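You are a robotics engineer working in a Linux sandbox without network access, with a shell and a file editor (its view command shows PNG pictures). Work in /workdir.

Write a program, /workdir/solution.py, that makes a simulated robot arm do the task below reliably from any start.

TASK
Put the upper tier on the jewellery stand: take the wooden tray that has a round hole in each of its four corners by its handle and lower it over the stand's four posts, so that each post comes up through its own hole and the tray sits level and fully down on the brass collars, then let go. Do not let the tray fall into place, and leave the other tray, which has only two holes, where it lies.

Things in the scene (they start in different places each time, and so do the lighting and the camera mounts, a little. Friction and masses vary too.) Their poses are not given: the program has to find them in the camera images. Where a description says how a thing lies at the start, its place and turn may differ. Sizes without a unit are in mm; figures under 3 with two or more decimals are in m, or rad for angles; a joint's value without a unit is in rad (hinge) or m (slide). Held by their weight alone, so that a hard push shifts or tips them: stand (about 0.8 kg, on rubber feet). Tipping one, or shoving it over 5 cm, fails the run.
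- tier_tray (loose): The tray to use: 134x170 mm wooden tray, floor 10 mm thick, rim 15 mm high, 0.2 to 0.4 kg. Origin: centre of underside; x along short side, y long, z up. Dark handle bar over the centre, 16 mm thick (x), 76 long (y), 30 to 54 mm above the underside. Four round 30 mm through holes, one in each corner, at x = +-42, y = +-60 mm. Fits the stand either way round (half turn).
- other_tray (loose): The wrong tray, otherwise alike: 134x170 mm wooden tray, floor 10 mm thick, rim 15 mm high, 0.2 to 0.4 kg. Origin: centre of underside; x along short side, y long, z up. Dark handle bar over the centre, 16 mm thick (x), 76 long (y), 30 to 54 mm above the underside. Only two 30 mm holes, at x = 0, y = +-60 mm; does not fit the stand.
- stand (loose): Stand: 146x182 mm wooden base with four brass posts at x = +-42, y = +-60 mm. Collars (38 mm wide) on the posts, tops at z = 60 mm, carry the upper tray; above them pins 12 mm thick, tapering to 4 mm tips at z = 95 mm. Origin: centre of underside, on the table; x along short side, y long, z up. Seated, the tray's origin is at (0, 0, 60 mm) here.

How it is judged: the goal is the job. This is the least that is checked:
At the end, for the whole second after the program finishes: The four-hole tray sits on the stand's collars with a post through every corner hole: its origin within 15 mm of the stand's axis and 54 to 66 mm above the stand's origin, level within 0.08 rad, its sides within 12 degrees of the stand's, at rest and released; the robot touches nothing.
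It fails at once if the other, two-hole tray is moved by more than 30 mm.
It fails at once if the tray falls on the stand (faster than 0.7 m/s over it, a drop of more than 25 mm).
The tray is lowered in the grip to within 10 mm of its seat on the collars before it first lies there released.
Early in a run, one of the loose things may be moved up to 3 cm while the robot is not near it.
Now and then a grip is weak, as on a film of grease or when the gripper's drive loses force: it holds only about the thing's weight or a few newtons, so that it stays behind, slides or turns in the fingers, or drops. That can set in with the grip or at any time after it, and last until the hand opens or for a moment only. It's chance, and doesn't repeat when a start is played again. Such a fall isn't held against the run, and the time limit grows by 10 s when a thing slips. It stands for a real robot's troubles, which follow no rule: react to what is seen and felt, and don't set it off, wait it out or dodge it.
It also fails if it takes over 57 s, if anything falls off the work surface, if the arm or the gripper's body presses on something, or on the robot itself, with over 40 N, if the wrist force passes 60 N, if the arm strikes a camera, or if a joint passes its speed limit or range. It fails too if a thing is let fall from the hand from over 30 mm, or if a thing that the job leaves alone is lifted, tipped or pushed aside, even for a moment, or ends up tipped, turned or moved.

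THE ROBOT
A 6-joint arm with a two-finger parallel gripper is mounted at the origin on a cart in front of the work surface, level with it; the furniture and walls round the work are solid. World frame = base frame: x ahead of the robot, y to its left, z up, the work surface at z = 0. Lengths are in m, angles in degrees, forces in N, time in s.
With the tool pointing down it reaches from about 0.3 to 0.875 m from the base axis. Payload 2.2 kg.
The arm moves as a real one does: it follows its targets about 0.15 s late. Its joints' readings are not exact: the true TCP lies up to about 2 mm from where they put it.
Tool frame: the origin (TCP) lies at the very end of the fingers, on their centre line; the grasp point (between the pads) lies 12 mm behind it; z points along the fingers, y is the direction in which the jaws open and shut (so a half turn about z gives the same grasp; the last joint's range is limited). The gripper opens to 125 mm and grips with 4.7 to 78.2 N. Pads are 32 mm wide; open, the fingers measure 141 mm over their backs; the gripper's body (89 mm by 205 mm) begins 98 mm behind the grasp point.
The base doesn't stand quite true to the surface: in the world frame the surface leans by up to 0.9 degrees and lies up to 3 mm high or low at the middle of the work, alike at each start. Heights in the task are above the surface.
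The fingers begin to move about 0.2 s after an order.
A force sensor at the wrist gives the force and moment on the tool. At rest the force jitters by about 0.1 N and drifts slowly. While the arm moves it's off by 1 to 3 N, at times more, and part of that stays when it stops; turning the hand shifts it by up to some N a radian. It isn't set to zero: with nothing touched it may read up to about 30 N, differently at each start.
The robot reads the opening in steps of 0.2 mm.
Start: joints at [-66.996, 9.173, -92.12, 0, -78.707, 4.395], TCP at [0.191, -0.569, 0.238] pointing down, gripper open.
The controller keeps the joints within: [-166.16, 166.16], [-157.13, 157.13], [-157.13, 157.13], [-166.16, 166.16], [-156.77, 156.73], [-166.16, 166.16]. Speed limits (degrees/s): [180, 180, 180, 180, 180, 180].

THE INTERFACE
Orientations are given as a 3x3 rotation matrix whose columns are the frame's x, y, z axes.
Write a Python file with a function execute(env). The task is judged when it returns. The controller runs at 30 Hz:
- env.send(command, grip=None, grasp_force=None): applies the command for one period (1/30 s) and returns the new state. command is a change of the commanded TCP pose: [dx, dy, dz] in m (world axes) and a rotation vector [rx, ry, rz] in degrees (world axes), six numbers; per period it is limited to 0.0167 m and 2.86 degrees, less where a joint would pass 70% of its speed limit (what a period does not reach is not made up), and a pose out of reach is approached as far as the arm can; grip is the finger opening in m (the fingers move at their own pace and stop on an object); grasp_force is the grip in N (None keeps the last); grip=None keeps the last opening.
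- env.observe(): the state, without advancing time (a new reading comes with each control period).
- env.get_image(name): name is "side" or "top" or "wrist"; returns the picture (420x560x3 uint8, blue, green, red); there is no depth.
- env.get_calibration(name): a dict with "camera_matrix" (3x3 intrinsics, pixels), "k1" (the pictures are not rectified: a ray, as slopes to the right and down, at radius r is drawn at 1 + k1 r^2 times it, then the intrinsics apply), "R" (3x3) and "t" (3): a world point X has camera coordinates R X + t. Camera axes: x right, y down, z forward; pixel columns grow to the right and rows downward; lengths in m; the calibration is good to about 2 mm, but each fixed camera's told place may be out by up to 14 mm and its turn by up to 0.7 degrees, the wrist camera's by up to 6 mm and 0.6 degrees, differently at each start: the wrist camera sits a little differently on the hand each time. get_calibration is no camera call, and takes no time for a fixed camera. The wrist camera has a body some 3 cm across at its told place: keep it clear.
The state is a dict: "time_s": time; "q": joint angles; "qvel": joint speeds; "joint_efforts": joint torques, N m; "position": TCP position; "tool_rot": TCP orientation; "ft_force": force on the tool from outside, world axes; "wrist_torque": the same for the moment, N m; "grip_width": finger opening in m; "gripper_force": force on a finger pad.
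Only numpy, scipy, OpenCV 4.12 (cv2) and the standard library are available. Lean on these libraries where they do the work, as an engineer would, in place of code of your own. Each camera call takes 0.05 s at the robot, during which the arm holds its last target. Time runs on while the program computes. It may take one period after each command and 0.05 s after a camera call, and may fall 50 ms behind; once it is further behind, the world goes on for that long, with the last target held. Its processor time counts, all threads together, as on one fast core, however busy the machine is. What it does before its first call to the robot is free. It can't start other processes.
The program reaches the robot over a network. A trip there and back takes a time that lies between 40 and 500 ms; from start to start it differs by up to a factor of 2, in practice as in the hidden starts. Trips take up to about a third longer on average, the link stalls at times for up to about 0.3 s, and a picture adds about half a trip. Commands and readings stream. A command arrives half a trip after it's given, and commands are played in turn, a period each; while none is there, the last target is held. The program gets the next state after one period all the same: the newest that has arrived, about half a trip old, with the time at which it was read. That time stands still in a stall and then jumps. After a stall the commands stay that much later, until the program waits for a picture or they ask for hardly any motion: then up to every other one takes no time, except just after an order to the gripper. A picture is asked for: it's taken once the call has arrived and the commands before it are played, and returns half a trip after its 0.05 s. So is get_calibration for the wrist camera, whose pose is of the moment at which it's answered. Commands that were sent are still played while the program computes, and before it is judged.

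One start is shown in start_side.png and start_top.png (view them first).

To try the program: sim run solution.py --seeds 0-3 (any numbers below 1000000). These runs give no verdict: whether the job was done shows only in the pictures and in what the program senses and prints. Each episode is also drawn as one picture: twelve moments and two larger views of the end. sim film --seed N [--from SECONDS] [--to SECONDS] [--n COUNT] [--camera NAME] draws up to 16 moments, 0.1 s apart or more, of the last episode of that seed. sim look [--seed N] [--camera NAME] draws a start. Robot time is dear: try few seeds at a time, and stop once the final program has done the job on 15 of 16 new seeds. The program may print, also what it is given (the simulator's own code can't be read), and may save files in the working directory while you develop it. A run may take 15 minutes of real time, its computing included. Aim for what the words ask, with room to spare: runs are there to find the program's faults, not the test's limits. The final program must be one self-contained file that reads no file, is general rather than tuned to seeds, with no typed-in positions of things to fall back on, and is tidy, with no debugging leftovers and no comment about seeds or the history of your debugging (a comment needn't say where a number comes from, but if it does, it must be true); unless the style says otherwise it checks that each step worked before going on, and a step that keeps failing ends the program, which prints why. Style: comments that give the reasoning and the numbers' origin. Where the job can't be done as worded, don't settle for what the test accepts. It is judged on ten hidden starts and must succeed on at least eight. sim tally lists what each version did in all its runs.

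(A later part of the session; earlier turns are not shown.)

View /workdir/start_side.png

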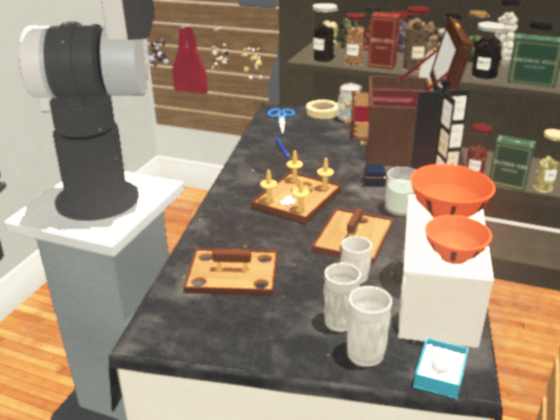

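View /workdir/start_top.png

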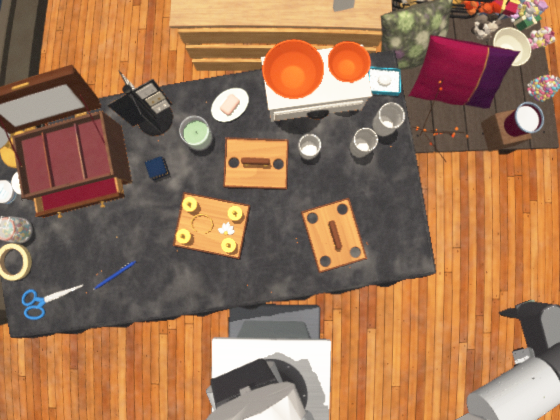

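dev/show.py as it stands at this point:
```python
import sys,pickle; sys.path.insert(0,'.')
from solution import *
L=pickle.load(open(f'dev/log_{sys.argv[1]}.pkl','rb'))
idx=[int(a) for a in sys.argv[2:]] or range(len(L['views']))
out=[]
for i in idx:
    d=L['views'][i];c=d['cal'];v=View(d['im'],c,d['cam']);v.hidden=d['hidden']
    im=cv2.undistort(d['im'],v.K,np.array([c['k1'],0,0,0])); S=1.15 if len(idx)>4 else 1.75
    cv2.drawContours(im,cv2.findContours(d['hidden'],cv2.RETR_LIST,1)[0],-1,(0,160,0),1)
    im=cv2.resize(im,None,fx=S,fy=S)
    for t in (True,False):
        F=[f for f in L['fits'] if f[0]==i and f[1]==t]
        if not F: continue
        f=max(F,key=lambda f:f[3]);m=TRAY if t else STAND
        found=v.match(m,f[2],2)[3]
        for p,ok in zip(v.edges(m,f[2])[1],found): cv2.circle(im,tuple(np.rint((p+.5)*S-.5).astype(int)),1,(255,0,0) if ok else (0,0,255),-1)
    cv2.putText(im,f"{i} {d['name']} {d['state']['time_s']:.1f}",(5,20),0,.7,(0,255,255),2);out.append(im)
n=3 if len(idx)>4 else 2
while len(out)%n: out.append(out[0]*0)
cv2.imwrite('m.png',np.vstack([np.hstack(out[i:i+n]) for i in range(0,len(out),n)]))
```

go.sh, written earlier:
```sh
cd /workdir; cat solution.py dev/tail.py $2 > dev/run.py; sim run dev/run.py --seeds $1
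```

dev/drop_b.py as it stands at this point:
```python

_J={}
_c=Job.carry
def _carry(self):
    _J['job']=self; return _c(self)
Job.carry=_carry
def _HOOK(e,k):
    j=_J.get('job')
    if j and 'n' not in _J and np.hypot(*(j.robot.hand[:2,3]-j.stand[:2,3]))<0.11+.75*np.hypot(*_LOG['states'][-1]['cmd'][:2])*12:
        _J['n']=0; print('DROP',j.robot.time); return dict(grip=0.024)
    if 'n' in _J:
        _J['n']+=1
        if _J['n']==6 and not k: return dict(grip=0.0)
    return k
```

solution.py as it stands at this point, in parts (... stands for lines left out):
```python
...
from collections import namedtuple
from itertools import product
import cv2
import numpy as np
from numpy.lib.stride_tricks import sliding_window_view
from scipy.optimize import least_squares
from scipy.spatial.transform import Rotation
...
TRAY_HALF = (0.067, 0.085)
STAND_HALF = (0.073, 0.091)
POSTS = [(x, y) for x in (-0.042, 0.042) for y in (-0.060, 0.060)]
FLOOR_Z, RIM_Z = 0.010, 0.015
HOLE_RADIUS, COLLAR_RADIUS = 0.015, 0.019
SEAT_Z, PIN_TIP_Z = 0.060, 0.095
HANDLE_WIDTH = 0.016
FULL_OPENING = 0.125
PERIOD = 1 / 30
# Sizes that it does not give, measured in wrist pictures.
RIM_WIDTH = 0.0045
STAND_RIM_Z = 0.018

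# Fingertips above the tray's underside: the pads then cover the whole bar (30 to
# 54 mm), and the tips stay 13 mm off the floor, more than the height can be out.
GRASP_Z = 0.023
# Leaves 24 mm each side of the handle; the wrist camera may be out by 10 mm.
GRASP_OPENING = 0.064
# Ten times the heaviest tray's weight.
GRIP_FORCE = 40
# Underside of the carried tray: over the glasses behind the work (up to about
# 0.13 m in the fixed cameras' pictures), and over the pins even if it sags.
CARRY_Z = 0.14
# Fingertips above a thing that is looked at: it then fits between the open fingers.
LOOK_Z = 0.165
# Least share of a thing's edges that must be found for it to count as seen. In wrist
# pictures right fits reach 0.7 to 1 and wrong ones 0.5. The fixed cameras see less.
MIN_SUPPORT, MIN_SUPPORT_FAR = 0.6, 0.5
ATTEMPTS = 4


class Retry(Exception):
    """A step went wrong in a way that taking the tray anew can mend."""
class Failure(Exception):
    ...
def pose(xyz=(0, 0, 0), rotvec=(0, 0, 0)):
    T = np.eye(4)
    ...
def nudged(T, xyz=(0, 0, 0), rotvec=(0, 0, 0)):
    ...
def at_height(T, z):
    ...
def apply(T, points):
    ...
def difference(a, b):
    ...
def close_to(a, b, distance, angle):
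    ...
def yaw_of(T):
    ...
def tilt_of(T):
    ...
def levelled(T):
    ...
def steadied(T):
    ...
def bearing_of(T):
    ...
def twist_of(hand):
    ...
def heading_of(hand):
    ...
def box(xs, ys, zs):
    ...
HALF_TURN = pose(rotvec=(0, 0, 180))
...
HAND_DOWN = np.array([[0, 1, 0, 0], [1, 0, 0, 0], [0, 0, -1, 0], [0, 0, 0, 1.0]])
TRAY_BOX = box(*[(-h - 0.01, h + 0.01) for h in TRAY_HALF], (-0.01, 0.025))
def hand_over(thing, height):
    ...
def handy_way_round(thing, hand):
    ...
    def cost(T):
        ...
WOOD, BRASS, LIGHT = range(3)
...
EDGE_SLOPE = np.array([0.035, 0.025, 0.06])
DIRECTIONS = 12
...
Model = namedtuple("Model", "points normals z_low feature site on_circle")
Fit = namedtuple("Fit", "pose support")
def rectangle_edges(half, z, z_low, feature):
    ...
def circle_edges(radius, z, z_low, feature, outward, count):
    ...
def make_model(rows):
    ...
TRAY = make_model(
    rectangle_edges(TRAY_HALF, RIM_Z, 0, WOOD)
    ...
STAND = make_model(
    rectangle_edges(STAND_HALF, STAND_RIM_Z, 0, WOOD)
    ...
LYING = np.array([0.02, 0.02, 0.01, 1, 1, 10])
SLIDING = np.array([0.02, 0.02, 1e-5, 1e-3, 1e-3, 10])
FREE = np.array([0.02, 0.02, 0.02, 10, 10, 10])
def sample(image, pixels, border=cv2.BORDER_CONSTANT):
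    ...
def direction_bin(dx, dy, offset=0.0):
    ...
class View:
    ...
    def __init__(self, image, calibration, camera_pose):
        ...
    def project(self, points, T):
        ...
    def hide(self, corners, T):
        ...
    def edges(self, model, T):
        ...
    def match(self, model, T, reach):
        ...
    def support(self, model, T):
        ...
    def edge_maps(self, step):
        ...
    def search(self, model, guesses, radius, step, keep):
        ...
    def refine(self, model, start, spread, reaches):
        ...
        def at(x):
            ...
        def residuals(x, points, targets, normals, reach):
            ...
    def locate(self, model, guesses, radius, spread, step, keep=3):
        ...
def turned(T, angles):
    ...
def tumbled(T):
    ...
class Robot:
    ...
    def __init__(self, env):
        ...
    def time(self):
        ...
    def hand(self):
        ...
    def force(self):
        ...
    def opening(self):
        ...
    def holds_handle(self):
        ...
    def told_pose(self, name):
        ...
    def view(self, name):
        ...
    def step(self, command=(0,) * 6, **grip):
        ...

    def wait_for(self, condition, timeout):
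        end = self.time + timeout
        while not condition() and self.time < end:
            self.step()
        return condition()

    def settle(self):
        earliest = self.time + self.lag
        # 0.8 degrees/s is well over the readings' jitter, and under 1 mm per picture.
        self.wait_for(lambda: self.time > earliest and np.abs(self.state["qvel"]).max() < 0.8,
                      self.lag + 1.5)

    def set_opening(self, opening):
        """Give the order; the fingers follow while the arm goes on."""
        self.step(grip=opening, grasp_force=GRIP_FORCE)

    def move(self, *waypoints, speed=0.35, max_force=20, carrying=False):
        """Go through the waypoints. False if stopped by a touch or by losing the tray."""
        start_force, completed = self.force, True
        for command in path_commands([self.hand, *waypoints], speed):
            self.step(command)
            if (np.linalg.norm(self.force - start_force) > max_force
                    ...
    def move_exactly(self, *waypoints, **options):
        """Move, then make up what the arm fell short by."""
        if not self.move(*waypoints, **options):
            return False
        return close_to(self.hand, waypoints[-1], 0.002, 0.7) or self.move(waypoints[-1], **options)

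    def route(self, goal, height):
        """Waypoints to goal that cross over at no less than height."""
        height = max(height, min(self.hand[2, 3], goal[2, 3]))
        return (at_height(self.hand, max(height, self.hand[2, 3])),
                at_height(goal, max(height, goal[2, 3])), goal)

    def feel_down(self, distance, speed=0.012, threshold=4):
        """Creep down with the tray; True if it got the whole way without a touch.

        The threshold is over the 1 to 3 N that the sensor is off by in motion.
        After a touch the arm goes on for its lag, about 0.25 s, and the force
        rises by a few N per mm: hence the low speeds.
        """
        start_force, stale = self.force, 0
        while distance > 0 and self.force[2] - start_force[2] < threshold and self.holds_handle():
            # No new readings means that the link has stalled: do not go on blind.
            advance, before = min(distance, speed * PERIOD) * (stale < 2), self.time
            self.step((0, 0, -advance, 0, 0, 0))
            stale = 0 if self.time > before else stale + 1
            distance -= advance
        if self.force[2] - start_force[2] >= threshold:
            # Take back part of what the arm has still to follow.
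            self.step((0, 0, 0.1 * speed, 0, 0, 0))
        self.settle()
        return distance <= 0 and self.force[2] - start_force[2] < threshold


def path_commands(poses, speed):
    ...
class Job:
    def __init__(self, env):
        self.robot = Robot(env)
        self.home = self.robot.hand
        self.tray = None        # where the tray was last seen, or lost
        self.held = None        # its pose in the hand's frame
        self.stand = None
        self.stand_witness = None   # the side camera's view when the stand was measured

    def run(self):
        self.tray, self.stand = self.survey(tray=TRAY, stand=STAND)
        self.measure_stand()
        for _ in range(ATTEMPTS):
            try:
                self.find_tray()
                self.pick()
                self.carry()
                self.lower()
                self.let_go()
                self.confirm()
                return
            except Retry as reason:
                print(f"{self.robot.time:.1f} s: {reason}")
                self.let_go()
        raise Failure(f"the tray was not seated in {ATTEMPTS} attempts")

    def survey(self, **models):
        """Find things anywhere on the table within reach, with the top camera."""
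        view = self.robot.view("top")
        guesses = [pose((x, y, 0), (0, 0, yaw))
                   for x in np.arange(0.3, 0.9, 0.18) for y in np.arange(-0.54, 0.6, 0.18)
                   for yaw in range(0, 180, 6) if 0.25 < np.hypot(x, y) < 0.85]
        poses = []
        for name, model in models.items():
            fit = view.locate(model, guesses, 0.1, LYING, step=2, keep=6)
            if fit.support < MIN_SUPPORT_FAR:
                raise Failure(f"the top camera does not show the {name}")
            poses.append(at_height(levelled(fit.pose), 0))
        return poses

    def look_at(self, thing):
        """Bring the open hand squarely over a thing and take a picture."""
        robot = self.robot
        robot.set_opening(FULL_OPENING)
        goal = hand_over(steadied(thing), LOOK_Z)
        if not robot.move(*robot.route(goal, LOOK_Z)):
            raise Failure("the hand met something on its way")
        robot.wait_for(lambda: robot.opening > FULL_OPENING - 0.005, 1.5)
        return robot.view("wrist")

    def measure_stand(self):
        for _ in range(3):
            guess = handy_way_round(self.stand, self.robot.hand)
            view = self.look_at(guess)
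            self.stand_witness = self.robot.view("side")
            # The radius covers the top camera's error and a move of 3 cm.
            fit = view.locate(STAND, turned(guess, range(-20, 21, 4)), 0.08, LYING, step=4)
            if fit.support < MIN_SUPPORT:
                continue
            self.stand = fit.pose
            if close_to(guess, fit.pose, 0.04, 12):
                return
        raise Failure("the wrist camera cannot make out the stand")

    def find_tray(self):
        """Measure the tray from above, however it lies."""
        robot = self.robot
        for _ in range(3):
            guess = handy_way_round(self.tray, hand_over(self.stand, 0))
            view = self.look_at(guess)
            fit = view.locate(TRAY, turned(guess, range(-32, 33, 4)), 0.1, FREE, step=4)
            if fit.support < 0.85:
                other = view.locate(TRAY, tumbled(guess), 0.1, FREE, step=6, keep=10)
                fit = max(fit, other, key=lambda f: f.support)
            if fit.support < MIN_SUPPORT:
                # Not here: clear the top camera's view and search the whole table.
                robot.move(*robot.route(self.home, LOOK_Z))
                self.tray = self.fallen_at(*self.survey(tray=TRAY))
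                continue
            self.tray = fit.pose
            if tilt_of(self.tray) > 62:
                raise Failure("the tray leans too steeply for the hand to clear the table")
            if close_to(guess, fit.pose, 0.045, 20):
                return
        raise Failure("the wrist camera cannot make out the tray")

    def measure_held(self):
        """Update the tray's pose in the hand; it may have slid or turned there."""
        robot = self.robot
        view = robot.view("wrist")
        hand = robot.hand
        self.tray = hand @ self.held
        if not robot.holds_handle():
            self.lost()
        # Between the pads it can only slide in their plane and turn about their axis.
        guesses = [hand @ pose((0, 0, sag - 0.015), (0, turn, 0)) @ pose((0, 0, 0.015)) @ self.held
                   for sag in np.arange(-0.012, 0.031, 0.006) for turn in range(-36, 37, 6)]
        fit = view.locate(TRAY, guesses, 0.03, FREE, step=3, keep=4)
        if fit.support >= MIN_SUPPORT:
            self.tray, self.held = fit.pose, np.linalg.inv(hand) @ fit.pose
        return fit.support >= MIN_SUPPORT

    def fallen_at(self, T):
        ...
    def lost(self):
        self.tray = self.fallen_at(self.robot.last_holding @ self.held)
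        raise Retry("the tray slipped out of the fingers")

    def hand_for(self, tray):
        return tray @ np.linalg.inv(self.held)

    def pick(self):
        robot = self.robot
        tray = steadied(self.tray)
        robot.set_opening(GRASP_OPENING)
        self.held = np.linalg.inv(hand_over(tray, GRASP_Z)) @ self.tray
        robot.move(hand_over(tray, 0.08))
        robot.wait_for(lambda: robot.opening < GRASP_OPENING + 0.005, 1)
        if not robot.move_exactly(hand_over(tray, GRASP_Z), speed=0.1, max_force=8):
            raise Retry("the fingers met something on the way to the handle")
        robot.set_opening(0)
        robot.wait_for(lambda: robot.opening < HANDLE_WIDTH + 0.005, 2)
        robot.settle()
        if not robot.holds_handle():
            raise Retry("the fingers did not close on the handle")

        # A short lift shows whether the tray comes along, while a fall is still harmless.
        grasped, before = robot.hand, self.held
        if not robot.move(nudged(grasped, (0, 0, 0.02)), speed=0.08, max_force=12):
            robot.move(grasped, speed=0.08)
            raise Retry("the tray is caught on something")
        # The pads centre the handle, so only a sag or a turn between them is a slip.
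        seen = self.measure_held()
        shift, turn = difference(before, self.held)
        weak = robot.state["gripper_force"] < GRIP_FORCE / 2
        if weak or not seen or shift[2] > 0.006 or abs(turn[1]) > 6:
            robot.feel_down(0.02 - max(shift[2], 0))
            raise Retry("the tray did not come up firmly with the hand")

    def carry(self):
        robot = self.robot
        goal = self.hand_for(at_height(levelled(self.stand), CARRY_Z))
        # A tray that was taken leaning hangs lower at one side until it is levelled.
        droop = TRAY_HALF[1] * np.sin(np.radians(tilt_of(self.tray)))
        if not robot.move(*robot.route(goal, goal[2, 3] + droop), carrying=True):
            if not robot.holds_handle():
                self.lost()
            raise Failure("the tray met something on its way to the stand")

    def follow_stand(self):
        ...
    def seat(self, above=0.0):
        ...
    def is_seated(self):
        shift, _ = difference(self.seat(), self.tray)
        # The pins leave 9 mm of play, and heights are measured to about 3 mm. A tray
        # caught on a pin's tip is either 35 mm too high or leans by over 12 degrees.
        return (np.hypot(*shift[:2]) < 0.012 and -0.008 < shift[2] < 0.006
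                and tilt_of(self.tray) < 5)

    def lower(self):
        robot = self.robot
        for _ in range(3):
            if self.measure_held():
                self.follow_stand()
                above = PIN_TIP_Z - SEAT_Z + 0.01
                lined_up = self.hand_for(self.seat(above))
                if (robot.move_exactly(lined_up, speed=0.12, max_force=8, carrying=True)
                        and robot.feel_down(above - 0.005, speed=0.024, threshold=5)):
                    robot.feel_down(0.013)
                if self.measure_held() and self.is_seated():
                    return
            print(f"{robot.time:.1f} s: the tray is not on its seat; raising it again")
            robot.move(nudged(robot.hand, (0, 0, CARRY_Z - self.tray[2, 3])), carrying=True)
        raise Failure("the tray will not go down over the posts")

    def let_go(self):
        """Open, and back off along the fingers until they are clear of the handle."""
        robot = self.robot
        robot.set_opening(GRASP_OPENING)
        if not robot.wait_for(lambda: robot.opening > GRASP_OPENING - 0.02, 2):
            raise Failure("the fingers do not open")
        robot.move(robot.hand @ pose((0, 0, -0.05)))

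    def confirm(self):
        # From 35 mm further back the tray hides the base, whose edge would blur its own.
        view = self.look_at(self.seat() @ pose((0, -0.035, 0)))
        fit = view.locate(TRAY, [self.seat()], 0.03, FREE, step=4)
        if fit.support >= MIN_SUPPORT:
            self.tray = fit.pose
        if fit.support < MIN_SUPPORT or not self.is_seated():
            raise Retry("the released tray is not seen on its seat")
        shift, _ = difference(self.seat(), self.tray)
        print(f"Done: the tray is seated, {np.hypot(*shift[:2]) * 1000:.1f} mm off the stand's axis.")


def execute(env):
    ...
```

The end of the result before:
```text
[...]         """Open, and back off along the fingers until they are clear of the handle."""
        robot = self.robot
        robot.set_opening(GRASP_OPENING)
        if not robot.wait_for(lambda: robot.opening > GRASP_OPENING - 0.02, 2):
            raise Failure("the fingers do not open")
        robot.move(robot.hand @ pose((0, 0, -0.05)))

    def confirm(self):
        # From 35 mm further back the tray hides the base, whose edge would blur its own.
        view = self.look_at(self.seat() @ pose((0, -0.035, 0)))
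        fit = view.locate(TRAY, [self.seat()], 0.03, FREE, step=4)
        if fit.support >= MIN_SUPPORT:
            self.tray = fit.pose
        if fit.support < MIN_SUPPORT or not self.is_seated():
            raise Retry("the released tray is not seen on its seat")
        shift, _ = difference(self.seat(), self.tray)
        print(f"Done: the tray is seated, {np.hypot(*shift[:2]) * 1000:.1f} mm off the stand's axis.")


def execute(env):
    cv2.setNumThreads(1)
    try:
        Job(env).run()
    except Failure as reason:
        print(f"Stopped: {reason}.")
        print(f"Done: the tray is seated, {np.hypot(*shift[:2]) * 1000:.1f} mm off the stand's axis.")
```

```bash
cd /workdir; python3 - <<'E'
s=open('solution.py').read()
def rep(a,b):
    global s
    assert s.count(a)==1,a
    s=s.replace(a,b)
a=s.index("    def settle(self):");b=s.index("    def set_opening")
s=s[:a]+'''    def settle(self):
        """Wait for rest. One still reading is not enough: it may be a stall of the link."""
        earliest, still = self.time + self.lag, 0
        while still < 3 and self.time < earliest + 1.5:
            before = self.time
            self.step()
            if self.time > max(before, earliest):
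                # 0.8 degrees/s is well over the jitter, and under 1 mm during a picture.
                still = still + 1 if np.abs(self.state["qvel"]).max() < 0.8 else 0

'''+s[b:]
rep("""        robot.move(hand_over(tray, 0.08))
        robot.wait_for(lambda: robot.opening < GRASP_OPENING + 0.005, 1)
        if not robot.move_exactly(hand_over(tray, GRASP_Z), speed=0.1, max_force=8):
            raise Retry("the fingers met something on the way to the handle")
""","""        # Fast to well above the bar, then slowly enough to stop at a touch.
        if not (robot.move(hand_over(tray, 0.08))
                and robot.wait_for(lambda: robot.opening < GRASP_OPENING + 0.005, 1.5)
                and robot.move_exactly(hand_over(tray, GRASP_Z), speed=0.1, max_force=8)):
            raise Retry("the fingers did not get to the handle")
""")
rep("""        robot.move(robot.hand @ pose((0, 0, -0.05)))
""","""        if not robot.move(robot.hand @ pose((0, 0, -0.05))):
            raise Failure("the open fingers are caught on something")
""")
rep("""                robot.move(*robot.route(self.home, LOOK_Z))
""","""                robot.travel(self.home)
""")
rep("""        goal = hand_over(steadied(thing), LOOK_Z)
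        if not robot.move(*robot.route(goal, LOOK_Z)):
            raise Failure("the hand met something on its way")
""","""        robot.travel(hand_over(steadied(thing), LOOK_Z))
""")
rep("""    def feel_down(self""",'''    def travel(self, goal):
        """Take the empty hand to goal, over everything in the work area."""
        if not self.move(*self.route(goal, LOOK_Z)):
            raise Failure("the hand met something on its way")

    def feel_down(self''')
rep("""# Fingertips above the tray's underside: the pads then cover the whole bar (30 to
# 54 mm), and the tips stay 13 mm off the floor, more than the height can be out.""",
"""# Fingertips above the tray's underside: the grasp point is then on the bar (30 to
# 54 mm), and the tips stay 13 mm off the floor, more than the height can be out.""")
rep("""right fits reach 0.7 to 1 and wrong ones 0.5. The fixed cameras see less.""","""right fits reach 0.7 to 1, wrong ones about 0.5. The fixed cameras see less.""")
rep("""        # Between the pads it can only slide in their plane and turn about their axis.
""","""        # Between the pads it can only slide in their plane and turn about their axis,
        # which lies about 15 mm behind the tips.
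""")
rep("""        print(f"Done: the tray is seated, {np.hypot(*shift[:2]) * 1000:.1f} mm off the stand's axis.")
""","""        print(f"Done: the tray is seated, {np.hypot(*shift[:2]) * 1000:.1f} mm off centre.")
""")
open('solution.py','w').write(s)
E
awk 'length>100' solution.py; sim run solution.py --seeds 100-107
```

```text
seed 100: ran (19.61 s, 0.83 s of it while the program computed)
  peaks (forces smoothed over 0.04 s; joint_speed as a share of its limit): {'wrist_N': 5.91, 'joint_speed': 0.32}
  printed:
    Done: the tray is seated, 2.0 mm off centre.
seed 101: ran (21.23 s, 0.5 s of it while the program computed)
  peaks (forces smoothed over 0.04 s; joint_speed as a share of its limit): {'wrist_N': 10.09, 'joint_speed': 0.33}
  printed:
    Done: the tray is seated, 1.1 mm off centre.
seed 102: ran (21.95 s, 0.67 s of it while the program computed)
  peaks (forces smoothed over 0.04 s; joint_speed as a share of its limit): {'wrist_N': 9.36, 'joint_speed': 0.39}
  printed:
    Done: the tray is seated, 1.5 mm off centre.
seed 103: ran (22.01 s, 1.25 s of it while the program computed)
  peaks (forces smoothed over 0.04 s; joint_speed as a share of its limit): {'wrist_N': 11.94, 'joint_speed': 0.24}
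  printed:
    13.2 s: the tray is not on its seat; raising it again
    16.4 s: the tray is not on its seat; raising it again
    19.7 s: the tray is not on its seat; raising it again
    Stopped: the tray will not go down over the posts.
seed 104: ran (28.27 s, 0.73 s of it while the program computed)
  peaks (forces smoothed over 0.04 s; joint_speed as a share of its limit): {'wrist_N': 7.32, 'joint_speed': 0.29}
  printed:
    10.0 s: the tray did not come up firmly with the hand
    Done: the tray is seated, 2.4 mm off centre.
seed 105: ran (30.26 s, 0.78 s of it while the program computed)
  peaks (forces smoothed over 0.04 s; joint_speed as a share of its limit): {'wrist_N': 7.16, 'joint_speed': 0.53}
  printed:
    12.2 s: the tray did not come up firmly with the hand
    Done: the tray is seated, 2.1 mm off centre.
seed 106: ran (20.12 s, 0.47 s of it while the program computed)
  peaks (forces smoothed over 0.04 s; joint_speed as a share of its limit): {'wrist_N': 8.93, 'joint_speed': 0.36}
  printed:
    Done: the tray is seated, 3.6 mm off centre.
seed 107: ran (22.96 s, 0.69 s of it while the program computed)
  peaks (forces smoothed over 0.04 s; joint_speed as a share of its limit): {'wrist_N': 6.2, 'joint_speed': 0.53}
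  printed:
    Done: the tray is seated, 2.7 mm off centre.
seed 100 drawn, picture: /workdir/pics/film_27_100.png
seed 101 drawn, picture: /workdir/pics/film_27_101.png
seed 102 drawn, picture: /workdir/pics/film_27_102.png
seed 103 drawn, picture: /workdir/pics/film_27_103.png
seed 104 drawn, picture: /workdir/pics/film_27_104.png
seed 105 drawn, picture: /workdir/pics/film_27_105.png
seed 106 drawn, picture: /workdir/pics/film_27_106.png
seed 107 drawn, picture: /workdir/pics/film_27_107.png
8 run
```

View /workdir/pics/film_27_103.png

```bash
cd /workdir; sh dev/go.sh 103
```

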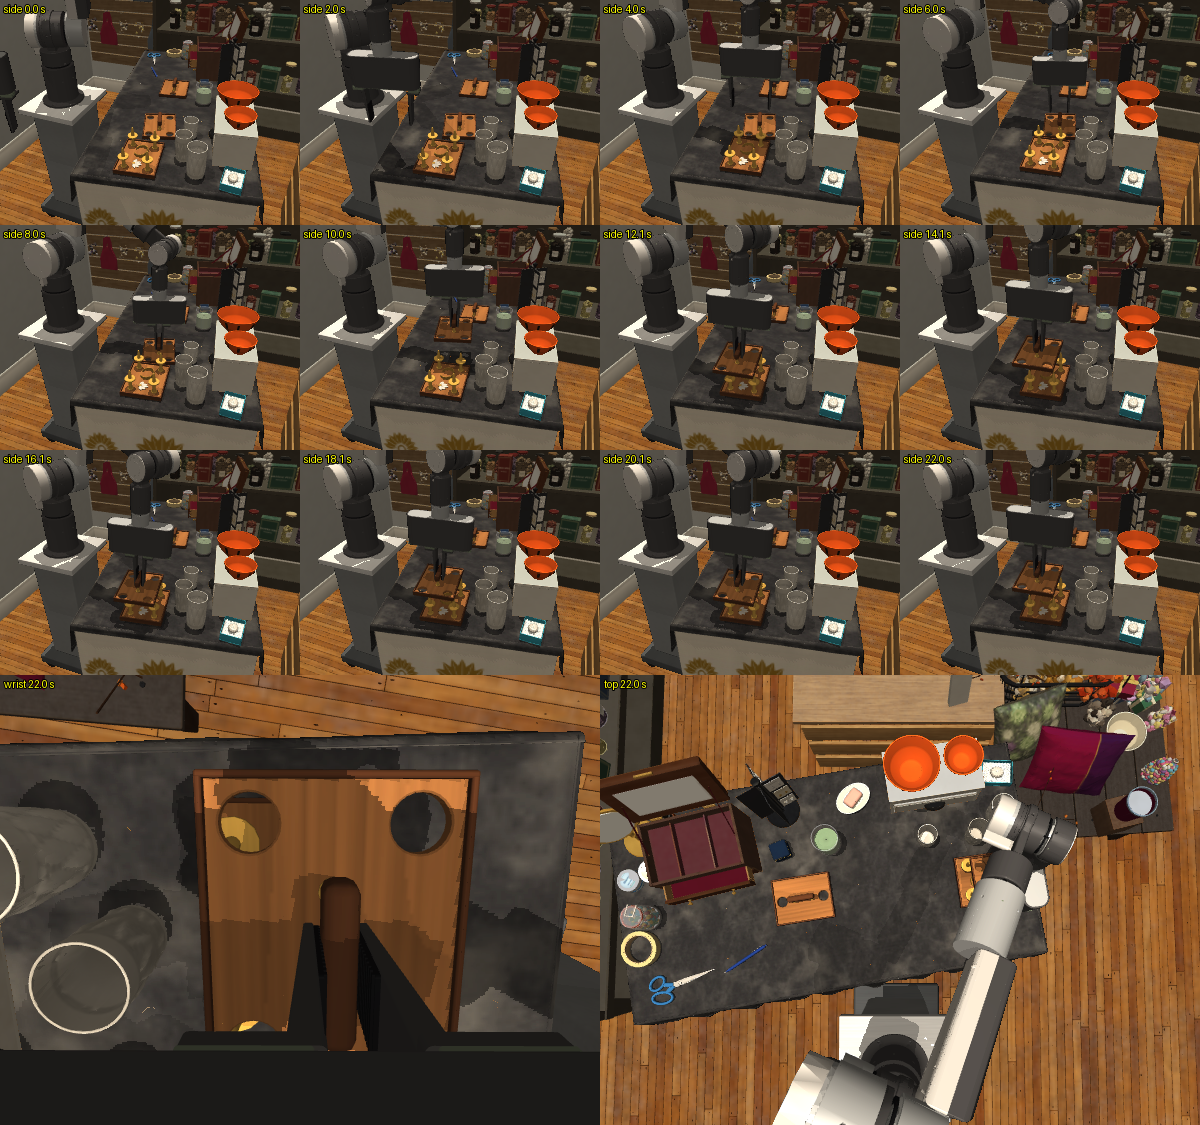

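```text
seed 103: ran (22.06 s, 0.99 s of it while the program computed)
  peaks (forces smoothed over 0.04 s; joint_speed as a share of its limit): {'wrist_N': 6.84, 'joint_speed': 0.24}
  printed:
    [  0.2] survey  sup 1.00 1.00
    [  3.2] measure_stand [ 526.6 -290.9    5.8] yaw -171.9 tilt 0.3 sup 0.89
    [  4.8] find_tray [524.3 -73.8   2.7] yaw -162.4 tilt 0.1 sup 1.00
    [  8.9] measure_held [520.1 -74.9  22.3] yaw -162.5 tilt 0.3 held [ 0.1  3.2 22.2] w 15.8 gf 40 Fz 4.8 sup 1.00
    [ 10.9] measure_held [ 527.1 -289.9  140.6] yaw -171.8 tilt 1.3 held [-0.   3.3 22.3] w 15.8 gf 40 Fz 5.0 sup 0.97
    [ 11.1] follow_stand [ 526.6 -290.9    5.8] yaw -171.9 tilt 0.3 sup 0.82 0.85
    [ 13.1] measure_held [ 528.6 -292.4   97.4] yaw -172.0 tilt 0.1 held [-0.4  2.3 21. ] w 15.8 gf 40 Fz 14.7 sup 0.97
    13.1 s: the tray is not on its seat; raising it again
    [ 14.2] measure_held [ 526.  -291.2  138.2] yaw -171.9 tilt 0.7 held [-0.2  3.3 20.8] w 15.8 gf 40 Fz 4.7 sup 1.00
    [ 14.4] follow_stand [ 526.6 -290.9    5.8] yaw -171.9 tilt 0.3 sup 0.82 0.85
    [ 16.4] measure_held [ 529.  -291.5   97.8] yaw -171.9 tilt 0.3 held [-0.6  2.1 19.3] w 15.8 gf 40 Fz 14.7 sup 0.97
    16.4 s: the tray is not on its seat; raising it again
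    [ 17.4] measure_held [ 526.3 -290.5  138.2] yaw -171.9 tilt 0.2 held [-0.5  3.4 19.2] w 15.8 gf 40 Fz 4.7 sup 1.00
    [ 17.6] follow_stand [ 526.6 -290.9    5.8] yaw -171.9 tilt 0.3 sup 0.81 0.84
    [ 19.7] measure_held [ 529.1 -291.4   98.3] yaw -171.9 tilt 0.3 held [-0.9  2.3 16.4] w 15.8 gf 40 Fz 14.5 sup 0.97
    19.7 s: the tray is not on its seat; raising it again
    Stopped: the tray will not go down over the posts.
    log 60155
seed 103 drawn, picture: /workdir/pics/film_28_103.png
1 run
```

```bash
cd /workdir; python3 dev/show.py 60155 0 1 2 3 5 6; sim film --seed 103 --from 2.3 --to 3.8 --n 16 --camera side; python3 -c "
import pickle,numpy as np
L=pickle.load(open('dev/log_60155.pkl','rb'))
for i in (0,1,2,6):
  f=max((f for f in L['fits'] if f[0]==i and not f[1]),key=lambda f:f[3]);print(i,L['views'][i]['state']['time_s'],f[2][:3,3].round(4),f[3])"
```

View /workdir/m.png

```text
picture: /workdir/pics/part_0_103.png
0 0.1667 [ 5.327e-01 -2.686e-01 -1.000e-04] 1.0
1 3.1167 [ 0.5266 -0.2909  0.0058] 0.8936157491578006
2 3.25 [ 0.5227 -0.245   0.0053] 0.8248263706178814
6 11.075 [ 0.5227 -0.2451  0.0053] 0.849453459911463
```

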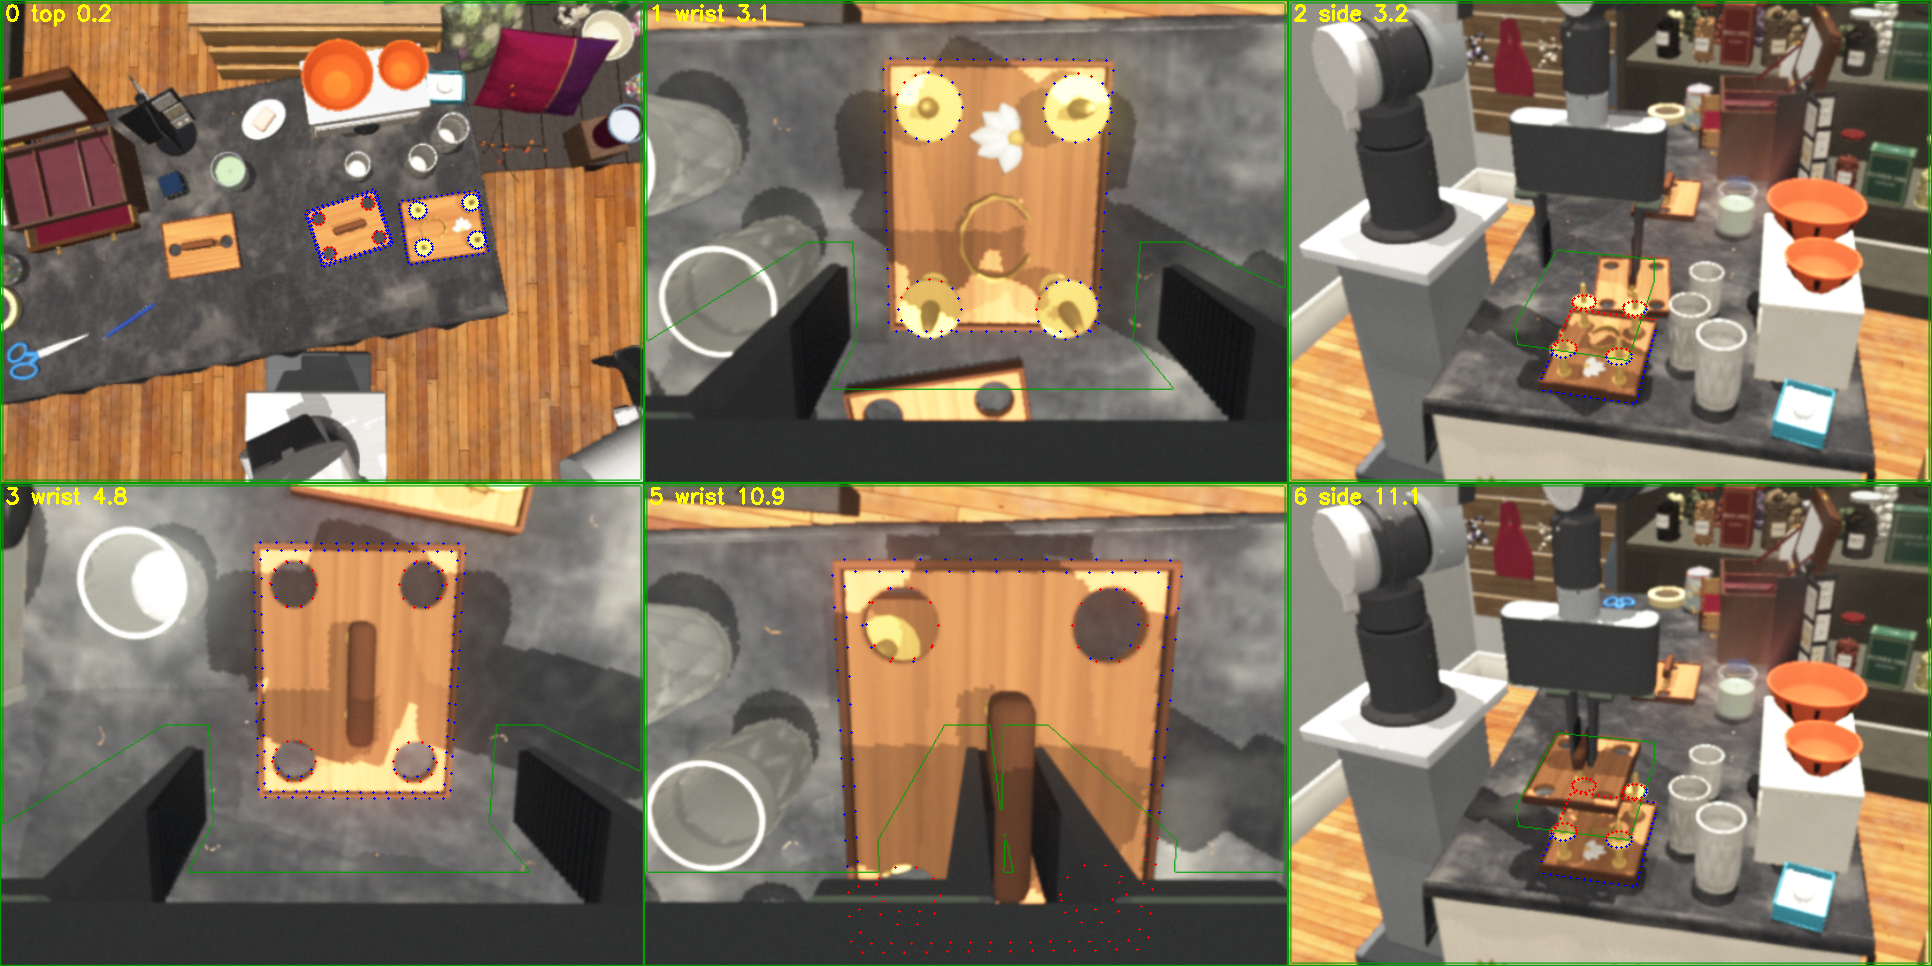

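```bash
cd /workdir; python3 - <<'E'
s=open('solution.py').read()
def rep(a,b):
    global s
    assert s.count(a)==1,a
    s=s.replace(a,b)
def between(a,b,new):
    global s
    i=s.index(a);j=s.index(b,i); s=s[:i]+new+s[j:]
between("    def run(self):","    def survey",'''    def run(self):
        self.tray, self.stand = self.survey(tray=TRAY, stand=STAND)
        self.measure_stand()
        self.find_tray()
        free_spot = levelled(self.tray)
        for attempt in range(ATTEMPTS):
            try:
                if attempt:
                    self.find_tray()
                self.pick()
                self.carry(self.stand)
                if self.lower():
                    self.let_go()
                    self.confirm()
                    return
                print(f"{self.robot.time:.1f} s: putting the tray back to look at the stand again")
                self.put_down(free_spot)
                self.measure_stand()
            except Retry as reason:
                print(f"{self.robot.time:.1f} s: {reason}")
                self.let_go()
        raise Failure(f"the tray was not seated in {ATTEMPTS} attempts")

''')
between("    def look_at(self","    def find_tray",'''    def go_over(self, thing):
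        """Bring the open hand squarely over a thing, for the wrist camera to see it."""
        robot = self.robot
        robot.set_opening(FULL_OPENING)
        robot.travel(hand_over(steadied(thing), LOOK_Z))
        robot.wait_for(lambda: robot.opening > FULL_OPENING - 0.005, 1.5)

    def measure_stand(self):
        for _ in range(4):
            guess = handy_way_round(self.stand, self.robot.hand)
            self.go_over(guess)
            # Side pictures before and after show that the stand stood still for the wrist's.
            before, view, after = [self.robot.view(name) for name in ("side", "wrist", "side")]
            # The radius covers the top camera's error and a move of 3 cm.
            fit = view.locate(STAND, turned(guess, range(-20, 21, 4)), 0.08, LYING, step=4)
            if fit.support < MIN_SUPPORT:
                continue
            self.stand, self.stand_witness = fit.pose, after
            if close_to(guess, fit.pose, 0.04, 12) and not self.stand_move(before, after):
                return
        raise Failure("the wrist camera cannot make out the stand")

    def stand_move(self, earlier, later):
        """The stand's shift and turn between two side views, or None if none shows.

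        That camera's pose is too uncertain to say where the stand is, but its
        error drops out of a difference.
        """
        then = earlier.locate(STAND, turned(self.stand, range(-20, 21, 5)), 0.07, LYING, step=2)
        now = later.locate(STAND, turned(then.pose, range(-20, 21, 5)), 0.05, SLIDING, step=2)
        if min(then.support, now.support) < MIN_SUPPORT_FAR:
            print("The side camera cannot make out the stand; relying on touch.")
            return None
        # Changing shadows alone can shift the fit by 3 mm.
        return None if close_to(then.pose, now.pose, 0.004, 2) else difference(then.pose, now.pose)

''')
rep("""            view = self.look_at(guess)
            fit = view.locate(TRAY, turned(guess, range(-32""","""            self.go_over(guess)
            view = robot.view("wrist")
            fit = view.locate(TRAY, turned(guess, range(-32""")
between("    def pick(self):","        robot.set_opening(0)",'''    def pick(self):
        robot = self.robot
        robot.set_opening(GRASP_OPENING)
        # Stop with the tips 26 mm above the bar and look again: the tray may have been moved.
        if not (robot.move(hand_over(steadied(self.tray), 0.08))
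                and robot.wait_for(lambda: robot.opening < GRASP_OPENING + 0.005, 1.5)):
            raise Retry("the fingers did not get over the handle")
        guesses = turned(self.tray, range(-20, 21, 4))
        fit = robot.view("wrist").locate(TRAY, guesses, 0.04, LYING, step=4)
        if fit.support >= MIN_SUPPORT:
            self.tray = fit.pose
        above, grasp = (hand_over(steadied(self.tray), z) for z in (0.08, GRASP_Z))
        self.held = np.linalg.inv(grasp) @ self.tray
        if not robot.move_exactly(above, grasp, speed=0.1, max_force=8):
            raise Retry("the fingers met something on the way down")
''')
between("    def carry(self):","    def seat(",'''    def carry(self, place):
        """Bring the tray, level and turned like place, to the carrying height over it."""
        robot = self.robot
        goal = self.hand_for(at_height(levelled(place), CARRY_Z))
        # A tray that was taken leaning hangs lower at one side until it is levelled.
        droop = TRAY_HALF[1] * np.sin(np.radians(tilt_of(self.tray)))
        if not robot.move(*robot.route(goal, goal[2, 3] + droop), carrying=True):
            if not robot.holds_handle():
                self.lost()
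            raise Failure("the carried tray met something")

    def put_down(self, spot):
        robot = self.robot
        self.carry(spot)
        self.measure_held()
        near = self.hand_for(nudged(spot, (0, 0, 0.008)))
        if robot.move(near, speed=0.12, max_force=8, carrying=True):
            robot.feel_down(0.016)
        if not (self.measure_held() and close_to(spot, self.tray, 0.012, 6)):
            raise Failure("the tray cannot be set down where it came from")
        self.let_go()

    def follow_stand(self):
        """Allow for any move of the stand, which the tray now hides from the wrist camera."""
        views = self.stand_witness, self.robot.view("side")
        for view in views:
            view.hide(TRAY_BOX, self.tray)
        move = self.stand_move(*views)
        if move:
            self.stand, self.stand_witness = nudged(self.stand, *move), views[1]

''')
rep("""    def lower(self):
        robot = self.robot
        for _ in range(3):""",'''    def lower(self):
        """Lower the tray over the posts. If it will not seat, end with it raised: False."""
        robot = self.robot
        for _ in range(2):''')
rep("""self.is_seated():
                    return
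""","""self.is_seated():
                    return True
""")
rep("""        raise Failure("the tray will not go down over the posts")
""","""        return False
""")
rep("""        view = self.look_at(self.seat() @ pose((0, -0.035, 0)))
        fit = view.locate(""","""        self.go_over(self.seat() @ pose((0, -0.035, 0)))
        fit = self.robot.view("wrist").locate(""")
open('solution.py','w').write(s)
t=open('dev/tail.py').read()
open('dev/wrong.py','w').write('''
_ms=Job.measure_stand; _n=[0]
def _bad(self):
    _ms(self); _n[0]+=1
    if _n[0]==1: self.stand=nudged(self.stand,(0.016,0.016,0))
Job.measure_stand=_bad
''')
E
awk 'length>100' solution.py; sh dev/go.sh 103; sh dev/go.sh 17 dev/wrong.py;  sh dev/go.sh 11 dev/drop_b.py
```

```text
seed 103: ran (21.27 s, 1.02 s of it while the program computed)
  peaks (forces smoothed over 0.04 s; joint_speed as a share of its limit): {'wrist_N': 6.39, 'joint_speed': 0.24}
  printed:
    [  0.2] survey  sup 1.00 1.00
    [  4.6] measure_stand [ 542.3 -269.7    5.8] yaw -171.9 tilt 0.3 sup 0.94 0.86 0.87 0.95 0.87 0.86
    [  6.5] find_tray [524.3 -73.9   2.8] yaw -162.4 tilt 0.2 sup 1.00
    [ 10.6] measure_held [520.5 -74.5  22.5] yaw -162.5 tilt 0.2 held [-0.2  2.9 22.6] w 15.8 gf 40 Fz 4.8 sup 1.00
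    [ 12.6] measure_held [ 542.8 -269.1  139.7] yaw -171.9 tilt 1.0 held [-0.1  2.8 23.7] w 15.8 gf 40 Fz 5.0 sup 0.97
    [ 12.8] follow_stand [ 542.3 -269.7    5.8] yaw -171.9 tilt 0.3 sup 0.99 0.91
    [ 17.1] measure_held [ 542.9 -271.6   63. ] yaw -172.0 tilt 0.3 held [ 0.3  3.1 23. ] w 15.8 gf 40 Fz 15.3 sup 1.00
    Done: the tray is seated, 1.8 mm off centre.
    [ 19.9] confirm [ 541.9 -271.4   63. ] yaw -172.0 tilt 0.4 sup 1.00
    log 60155
seed 103 drawn, picture: /workdir/pics/film_29_103.png
1 run
seed 17: ran (48.98 s, 1.77 s of it while the program computed)
  peaks (forces smoothed over 0.04 s; joint_speed as a share of its limit): {'wrist_N': 21.52, 'joint_speed': 0.36}
  printed:
    [  0.1] survey  sup 1.00 1.00
    [  3.4] measure_stand [ 507.3 -280.2   10.3] yaw -176.7 tilt 0.2 sup 0.93 0.87 0.87
    [  6.2] find_tray [403.  162.8   6.6] yaw 156.6 tilt 0.9 sup 1.00
    [ 10.3] measure_held [403.  163.   26.2] yaw 156.5 tilt 0.2 held [-0.9 -0.4 22.4] w 15.8 gf 40 Fz -7.2 sup 1.00
    [ 13.4] measure_held [ 523.7 -263.2  139.5] yaw -176.7 tilt 0.4 held [-1.  -0.6 23.3] w 15.8 gf 40 Fz -7.3 sup 0.97
    [ 13.6] follow_stand [ 538.  -247.1   10.3] yaw -176.7 tilt 0.2 sup 0.90 0.84
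    [ 15.9] measure_held [ 538.9 -248.2  102.2] yaw -176.7 tilt 1.8 held [-1.  -0.2 21.9] w 15.8 gf 40 Fz 17.5 sup 0.91
    15.9 s: the tray is not on its seat; raising it again
    [ 17.0] measure_held [ 537.6 -246.9  124.4] yaw -176.6 tilt 1.3 held [-1.1 -0.4 22.4] w 15.8 gf 40 Fz -7.1 sup 0.96
    [ 17.2] follow_stand [ 538.  -247.1   10.3] yaw -176.7 tilt 0.2 sup 0.82 0.86
    [ 19.1] measure_held [ 539.4 -248.   102.1] yaw -176.7 tilt 0.8 held [-1.2 -0.6 22.3] w 15.8 gf 40 Fz 7.5 sup 0.93
    19.1 s: the tray is not on its seat; raising it again
    19.9 s: putting the tray back to look at the stand again
    [ 22.5] measure_held [403.  162.5 140.9] yaw 156.5 tilt 0.5 held [-0.9 -0.3 22.1] w 15.8 gf 40 Fz -7.0 sup 0.99
    [ 25.7] measure_held [404.  163.3   8.2] yaw 156.6 tilt 1.0 held [-1.  -0.8 22.3] w 16.0 gf 40 Fz 3.1 sup 0.99
    [ 30.3] measure_stand [ 522.3 -264.2   10.8] yaw -176.7 tilt 0.2 sup 0.96 0.87 0.87
    [ 33.0] find_tray [403.6 162.9   6.5] yaw 156.6 tilt 1.0 sup 1.00
    [ 37.1] measure_held [403.6 163.4  26.3] yaw 156.4 tilt 0.4 held [-0.5 -0.3 22.5] w 15.8 gf 40 Fz -7.1 sup 1.00
    [ 40.3] measure_held [ 522.7 -263.7  139.3] yaw -176.7 tilt 0.9 held [-0.5 -0.6 23.7] w 15.8 gf 40 Fz -7.2 sup 1.00
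    [ 40.5] follow_stand [ 522.3 -264.2   10.8] yaw -176.7 tilt 0.2 sup 0.92 0.84
    [ 44.7] measure_held [ 522.5 -265.2   67.7] yaw -176.9 tilt 0.5 held [-0.3 -0.1 22.6] w 15.8 gf 40 Fz 2.6 sup 1.00
    Done: the tray is seated, 1.6 mm off centre.
    [ 47.6] confirm [ 521.8 -265.6   67.9] yaw -177.0 tilt 0.3 sup 1.00
    log 95956
seed 17 drawn, picture: /workdir/pics/film_30_17.png
1 run
seed 11: stopped at 10.30 s: the program stopped with an error, or used up its computing time (10.3 s, 0.53 s of it while the program computed)
  peaks (forces smoothed over 0.04 s; joint_speed as a share of its limit): {'wrist_N': 3.81, 'joint_speed': 0.29}
  printed:
    Traceback (most recent call last):
      File "/workdir/dev/run.py", line 817, in execute
        try: _exec(e)
             ~~~~~^^^
      File "/workdir/dev/run.py", line 774, in execute
        Job(env).run()
        ~~~~~~~~~~~~^^
      File "/workdir/dev/run.py", line 539, in run
        self.carry(self.stand)
        ~~~~~~~~~~^^^^^^^^^^^^
    TypeError: _carry() takes 1 positional argument but 2 were given
    [  0.2] survey  sup 1.00 1.00
    [  3.2] measure_stand [ 494.  -289.5    4.3] yaw -179.6 tilt 0.2 sup 0.89 0.82 0.83
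    [  6.1] find_tray [418.4 168.    0.5] yaw -125.4 tilt 0.5 sup 1.00
    [ 10.2] measure_held [416.2 166.2  20.8] yaw -125.4 tilt 0.9 held [-0.2  2.7 21.9] w 15.8 gf 40 Fz -6.8 sup 1.00
    log 40198
seed 11 drawn, picture: /workdir/pics/film_31_11.png
1 run
```

```bash
cd /workdir; python3 - <<'E'
s=open('solution.py').read()
a="""            robot.move(nudged(robot.hand, (0, 0, CARRY_Z - self.tray[2, 3])), carrying=True)
"""
assert a in s
s=s.replace(a,"""            # The wider limit is so that letting up on the pins does not count as a touch.
            robot.move(nudged(robot.hand, (0, 0, CARRY_Z - self.tray[2, 3])),
                       max_force=40, carrying=True)
""")
open('solution.py','w').write(s)
E
sed -i 's/_carry(self):/_carry(self,p):/; s/return _c(self)/return _c(self,p)/' dev/drop_*.py; sh dev/go.sh 11 dev/drop_b.py; sim run solution.py --seeds 200-207
```

```text
seed 11: ran (31.47 s, 1.1 s of it while the program computed)
  peaks (forces smoothed over 0.04 s; joint_speed as a share of its limit): {'wrist_N': 9.8, 'joint_speed': 0.55}
  printed:
    [  0.2] survey  sup 1.00 1.00
    [  3.2] measure_stand [ 494.  -289.5    4.3] yaw -179.6 tilt 0.1 sup 0.89 0.83 0.82
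    [  6.2] find_tray [418.3 168.1   0.6] yaw -125.4 tilt 0.4 sup 1.00
    [ 10.4] measure_held [416.  166.   20.6] yaw -125.4 tilt 0.6 held [-0.2  2.9 22.1] w 15.8 gf 40 Fz -6.9 sup 1.00
    DROP 12.325
    13.1 s: the tray slipped out of the fingers
    [ 16.0] find_tray [ 475.4 -201.    59.8] yaw -180.0 tilt 46.4 sup 0.94
    [ 20.3] measure_held [ 471.4 -201.9   79. ] yaw -177.9 tilt 47.4 held [ 0.3  4.9 25.6] w 16.2 gf 40 Fz -7.1 sup 0.89
    [ 22.9] measure_held [ 495.4 -289.7  141.9] yaw -179.9 tilt 1.1 held [ 0.4  4.4 25. ] w 16.2 gf 40 Fz -6.6 sup 0.92
    [ 23.1] follow_stand [ 494.  -289.5    4.3] yaw -179.6 tilt 0.1 sup 0.84 0.80
    [ 27.3] measure_held [ 495.1 -290.2   61. ] yaw -179.5 tilt 0.5 held [ 0.6  4.3 25. ] w 16.0 gf 40 Fz 5.2 sup 1.00
    Done: the tray is seated, 0.8 mm off centre.
    [ 30.1] confirm [ 493.7 -290.3   62.2] yaw -179.6 tilt 0.5 sup 0.96
    log 40198
seed 11 drawn, picture: /workdir/pics/film_32_11.png
1 run
seed 200: ran (21.27 s, 0.89 s of it while the program computed)
  peaks (forces smoothed over 0.04 s; joint_speed as a share of its limit): {'wrist_N': 6.14, 'joint_speed': 0.34}
  printed:
    Done: the tray is seated, 2.6 mm off centre.
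seed 201: ran (23.38 s, 0.84 s of it while the program computed)
  peaks (forces smoothed over 0.04 s; joint_speed as a share of its limit): {'wrist_N': 8.89, 'joint_speed': 0.31}
  printed:
    Done: the tray is seated, 0.7 mm off centre.
seed 202: ran (23.05 s, 0.97 s of it while the program computed)
  peaks (forces smoothed over 0.04 s; joint_speed as a share of its limit): {'wrist_N': 5.41, 'joint_speed': 0.31}
  printed:
    Done: the tray is seated, 1.4 mm off centre.
seed 203: ran (29.26 s, 1.16 s of it while the program computed)
  peaks (forces smoothed over 0.04 s; joint_speed as a share of its limit): {'wrist_N': 17.15, 'joint_speed': 0.4}
  printed:
    19.3 s: the tray is not on its seat; raising it again
    Done: the tray is seated, 2.3 mm off centre.
seed 204: ran (22.26 s, 0.89 s of it while the program computed)
  peaks (forces smoothed over 0.04 s; joint_speed as a share of its limit): {'wrist_N': 7.01, 'joint_speed': 0.36}
  printed:
    Done: the tray is seated, 3.0 mm off centre.
seed 205: ran (21.92 s, 0.91 s of it while the program computed)
  peaks (forces smoothed over 0.04 s; joint_speed as a share of its limit): {'wrist_N': 6.51, 'joint_speed': 0.3}
  printed:
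    Done: the tray is seated, 0.8 mm off centre.
seed 206: ran (21.91 s, 0.96 s of it while the program computed)
  peaks (forces smoothed over 0.04 s; joint_speed as a share of its limit): {'wrist_N': 9.12, 'joint_speed': 0.27}
  printed:
    Done: the tray is seated, 1.8 mm off centre.
seed 207: ran (22.71 s, 0.97 s of it while the program computed)
  peaks (forces smoothed over 0.04 s; joint_speed as a share of its limit): {'wrist_N': 5.82, 'joint_speed': 0.55}
  printed:
    Done: the tray is seated, 1.0 mm off centre.
seed 200 drawn, picture: /workdir/pics/film_40_200.png
seed 201 drawn, picture: /workdir/pics/film_40_201.png
seed 202 drawn, picture: /workdir/pics/film_40_202.png
seed 203 drawn, picture: /workdir/pics/film_40_203.png
seed 204 drawn, picture: /workdir/pics/film_40_204.png
seed 205 drawn, picture: /workdir/pics/film_40_205.png
seed 206 drawn, picture: /workdir/pics/film_40_206.png
seed 207 drawn, picture: /workdir/pics/film_40_207.png
8 run
```

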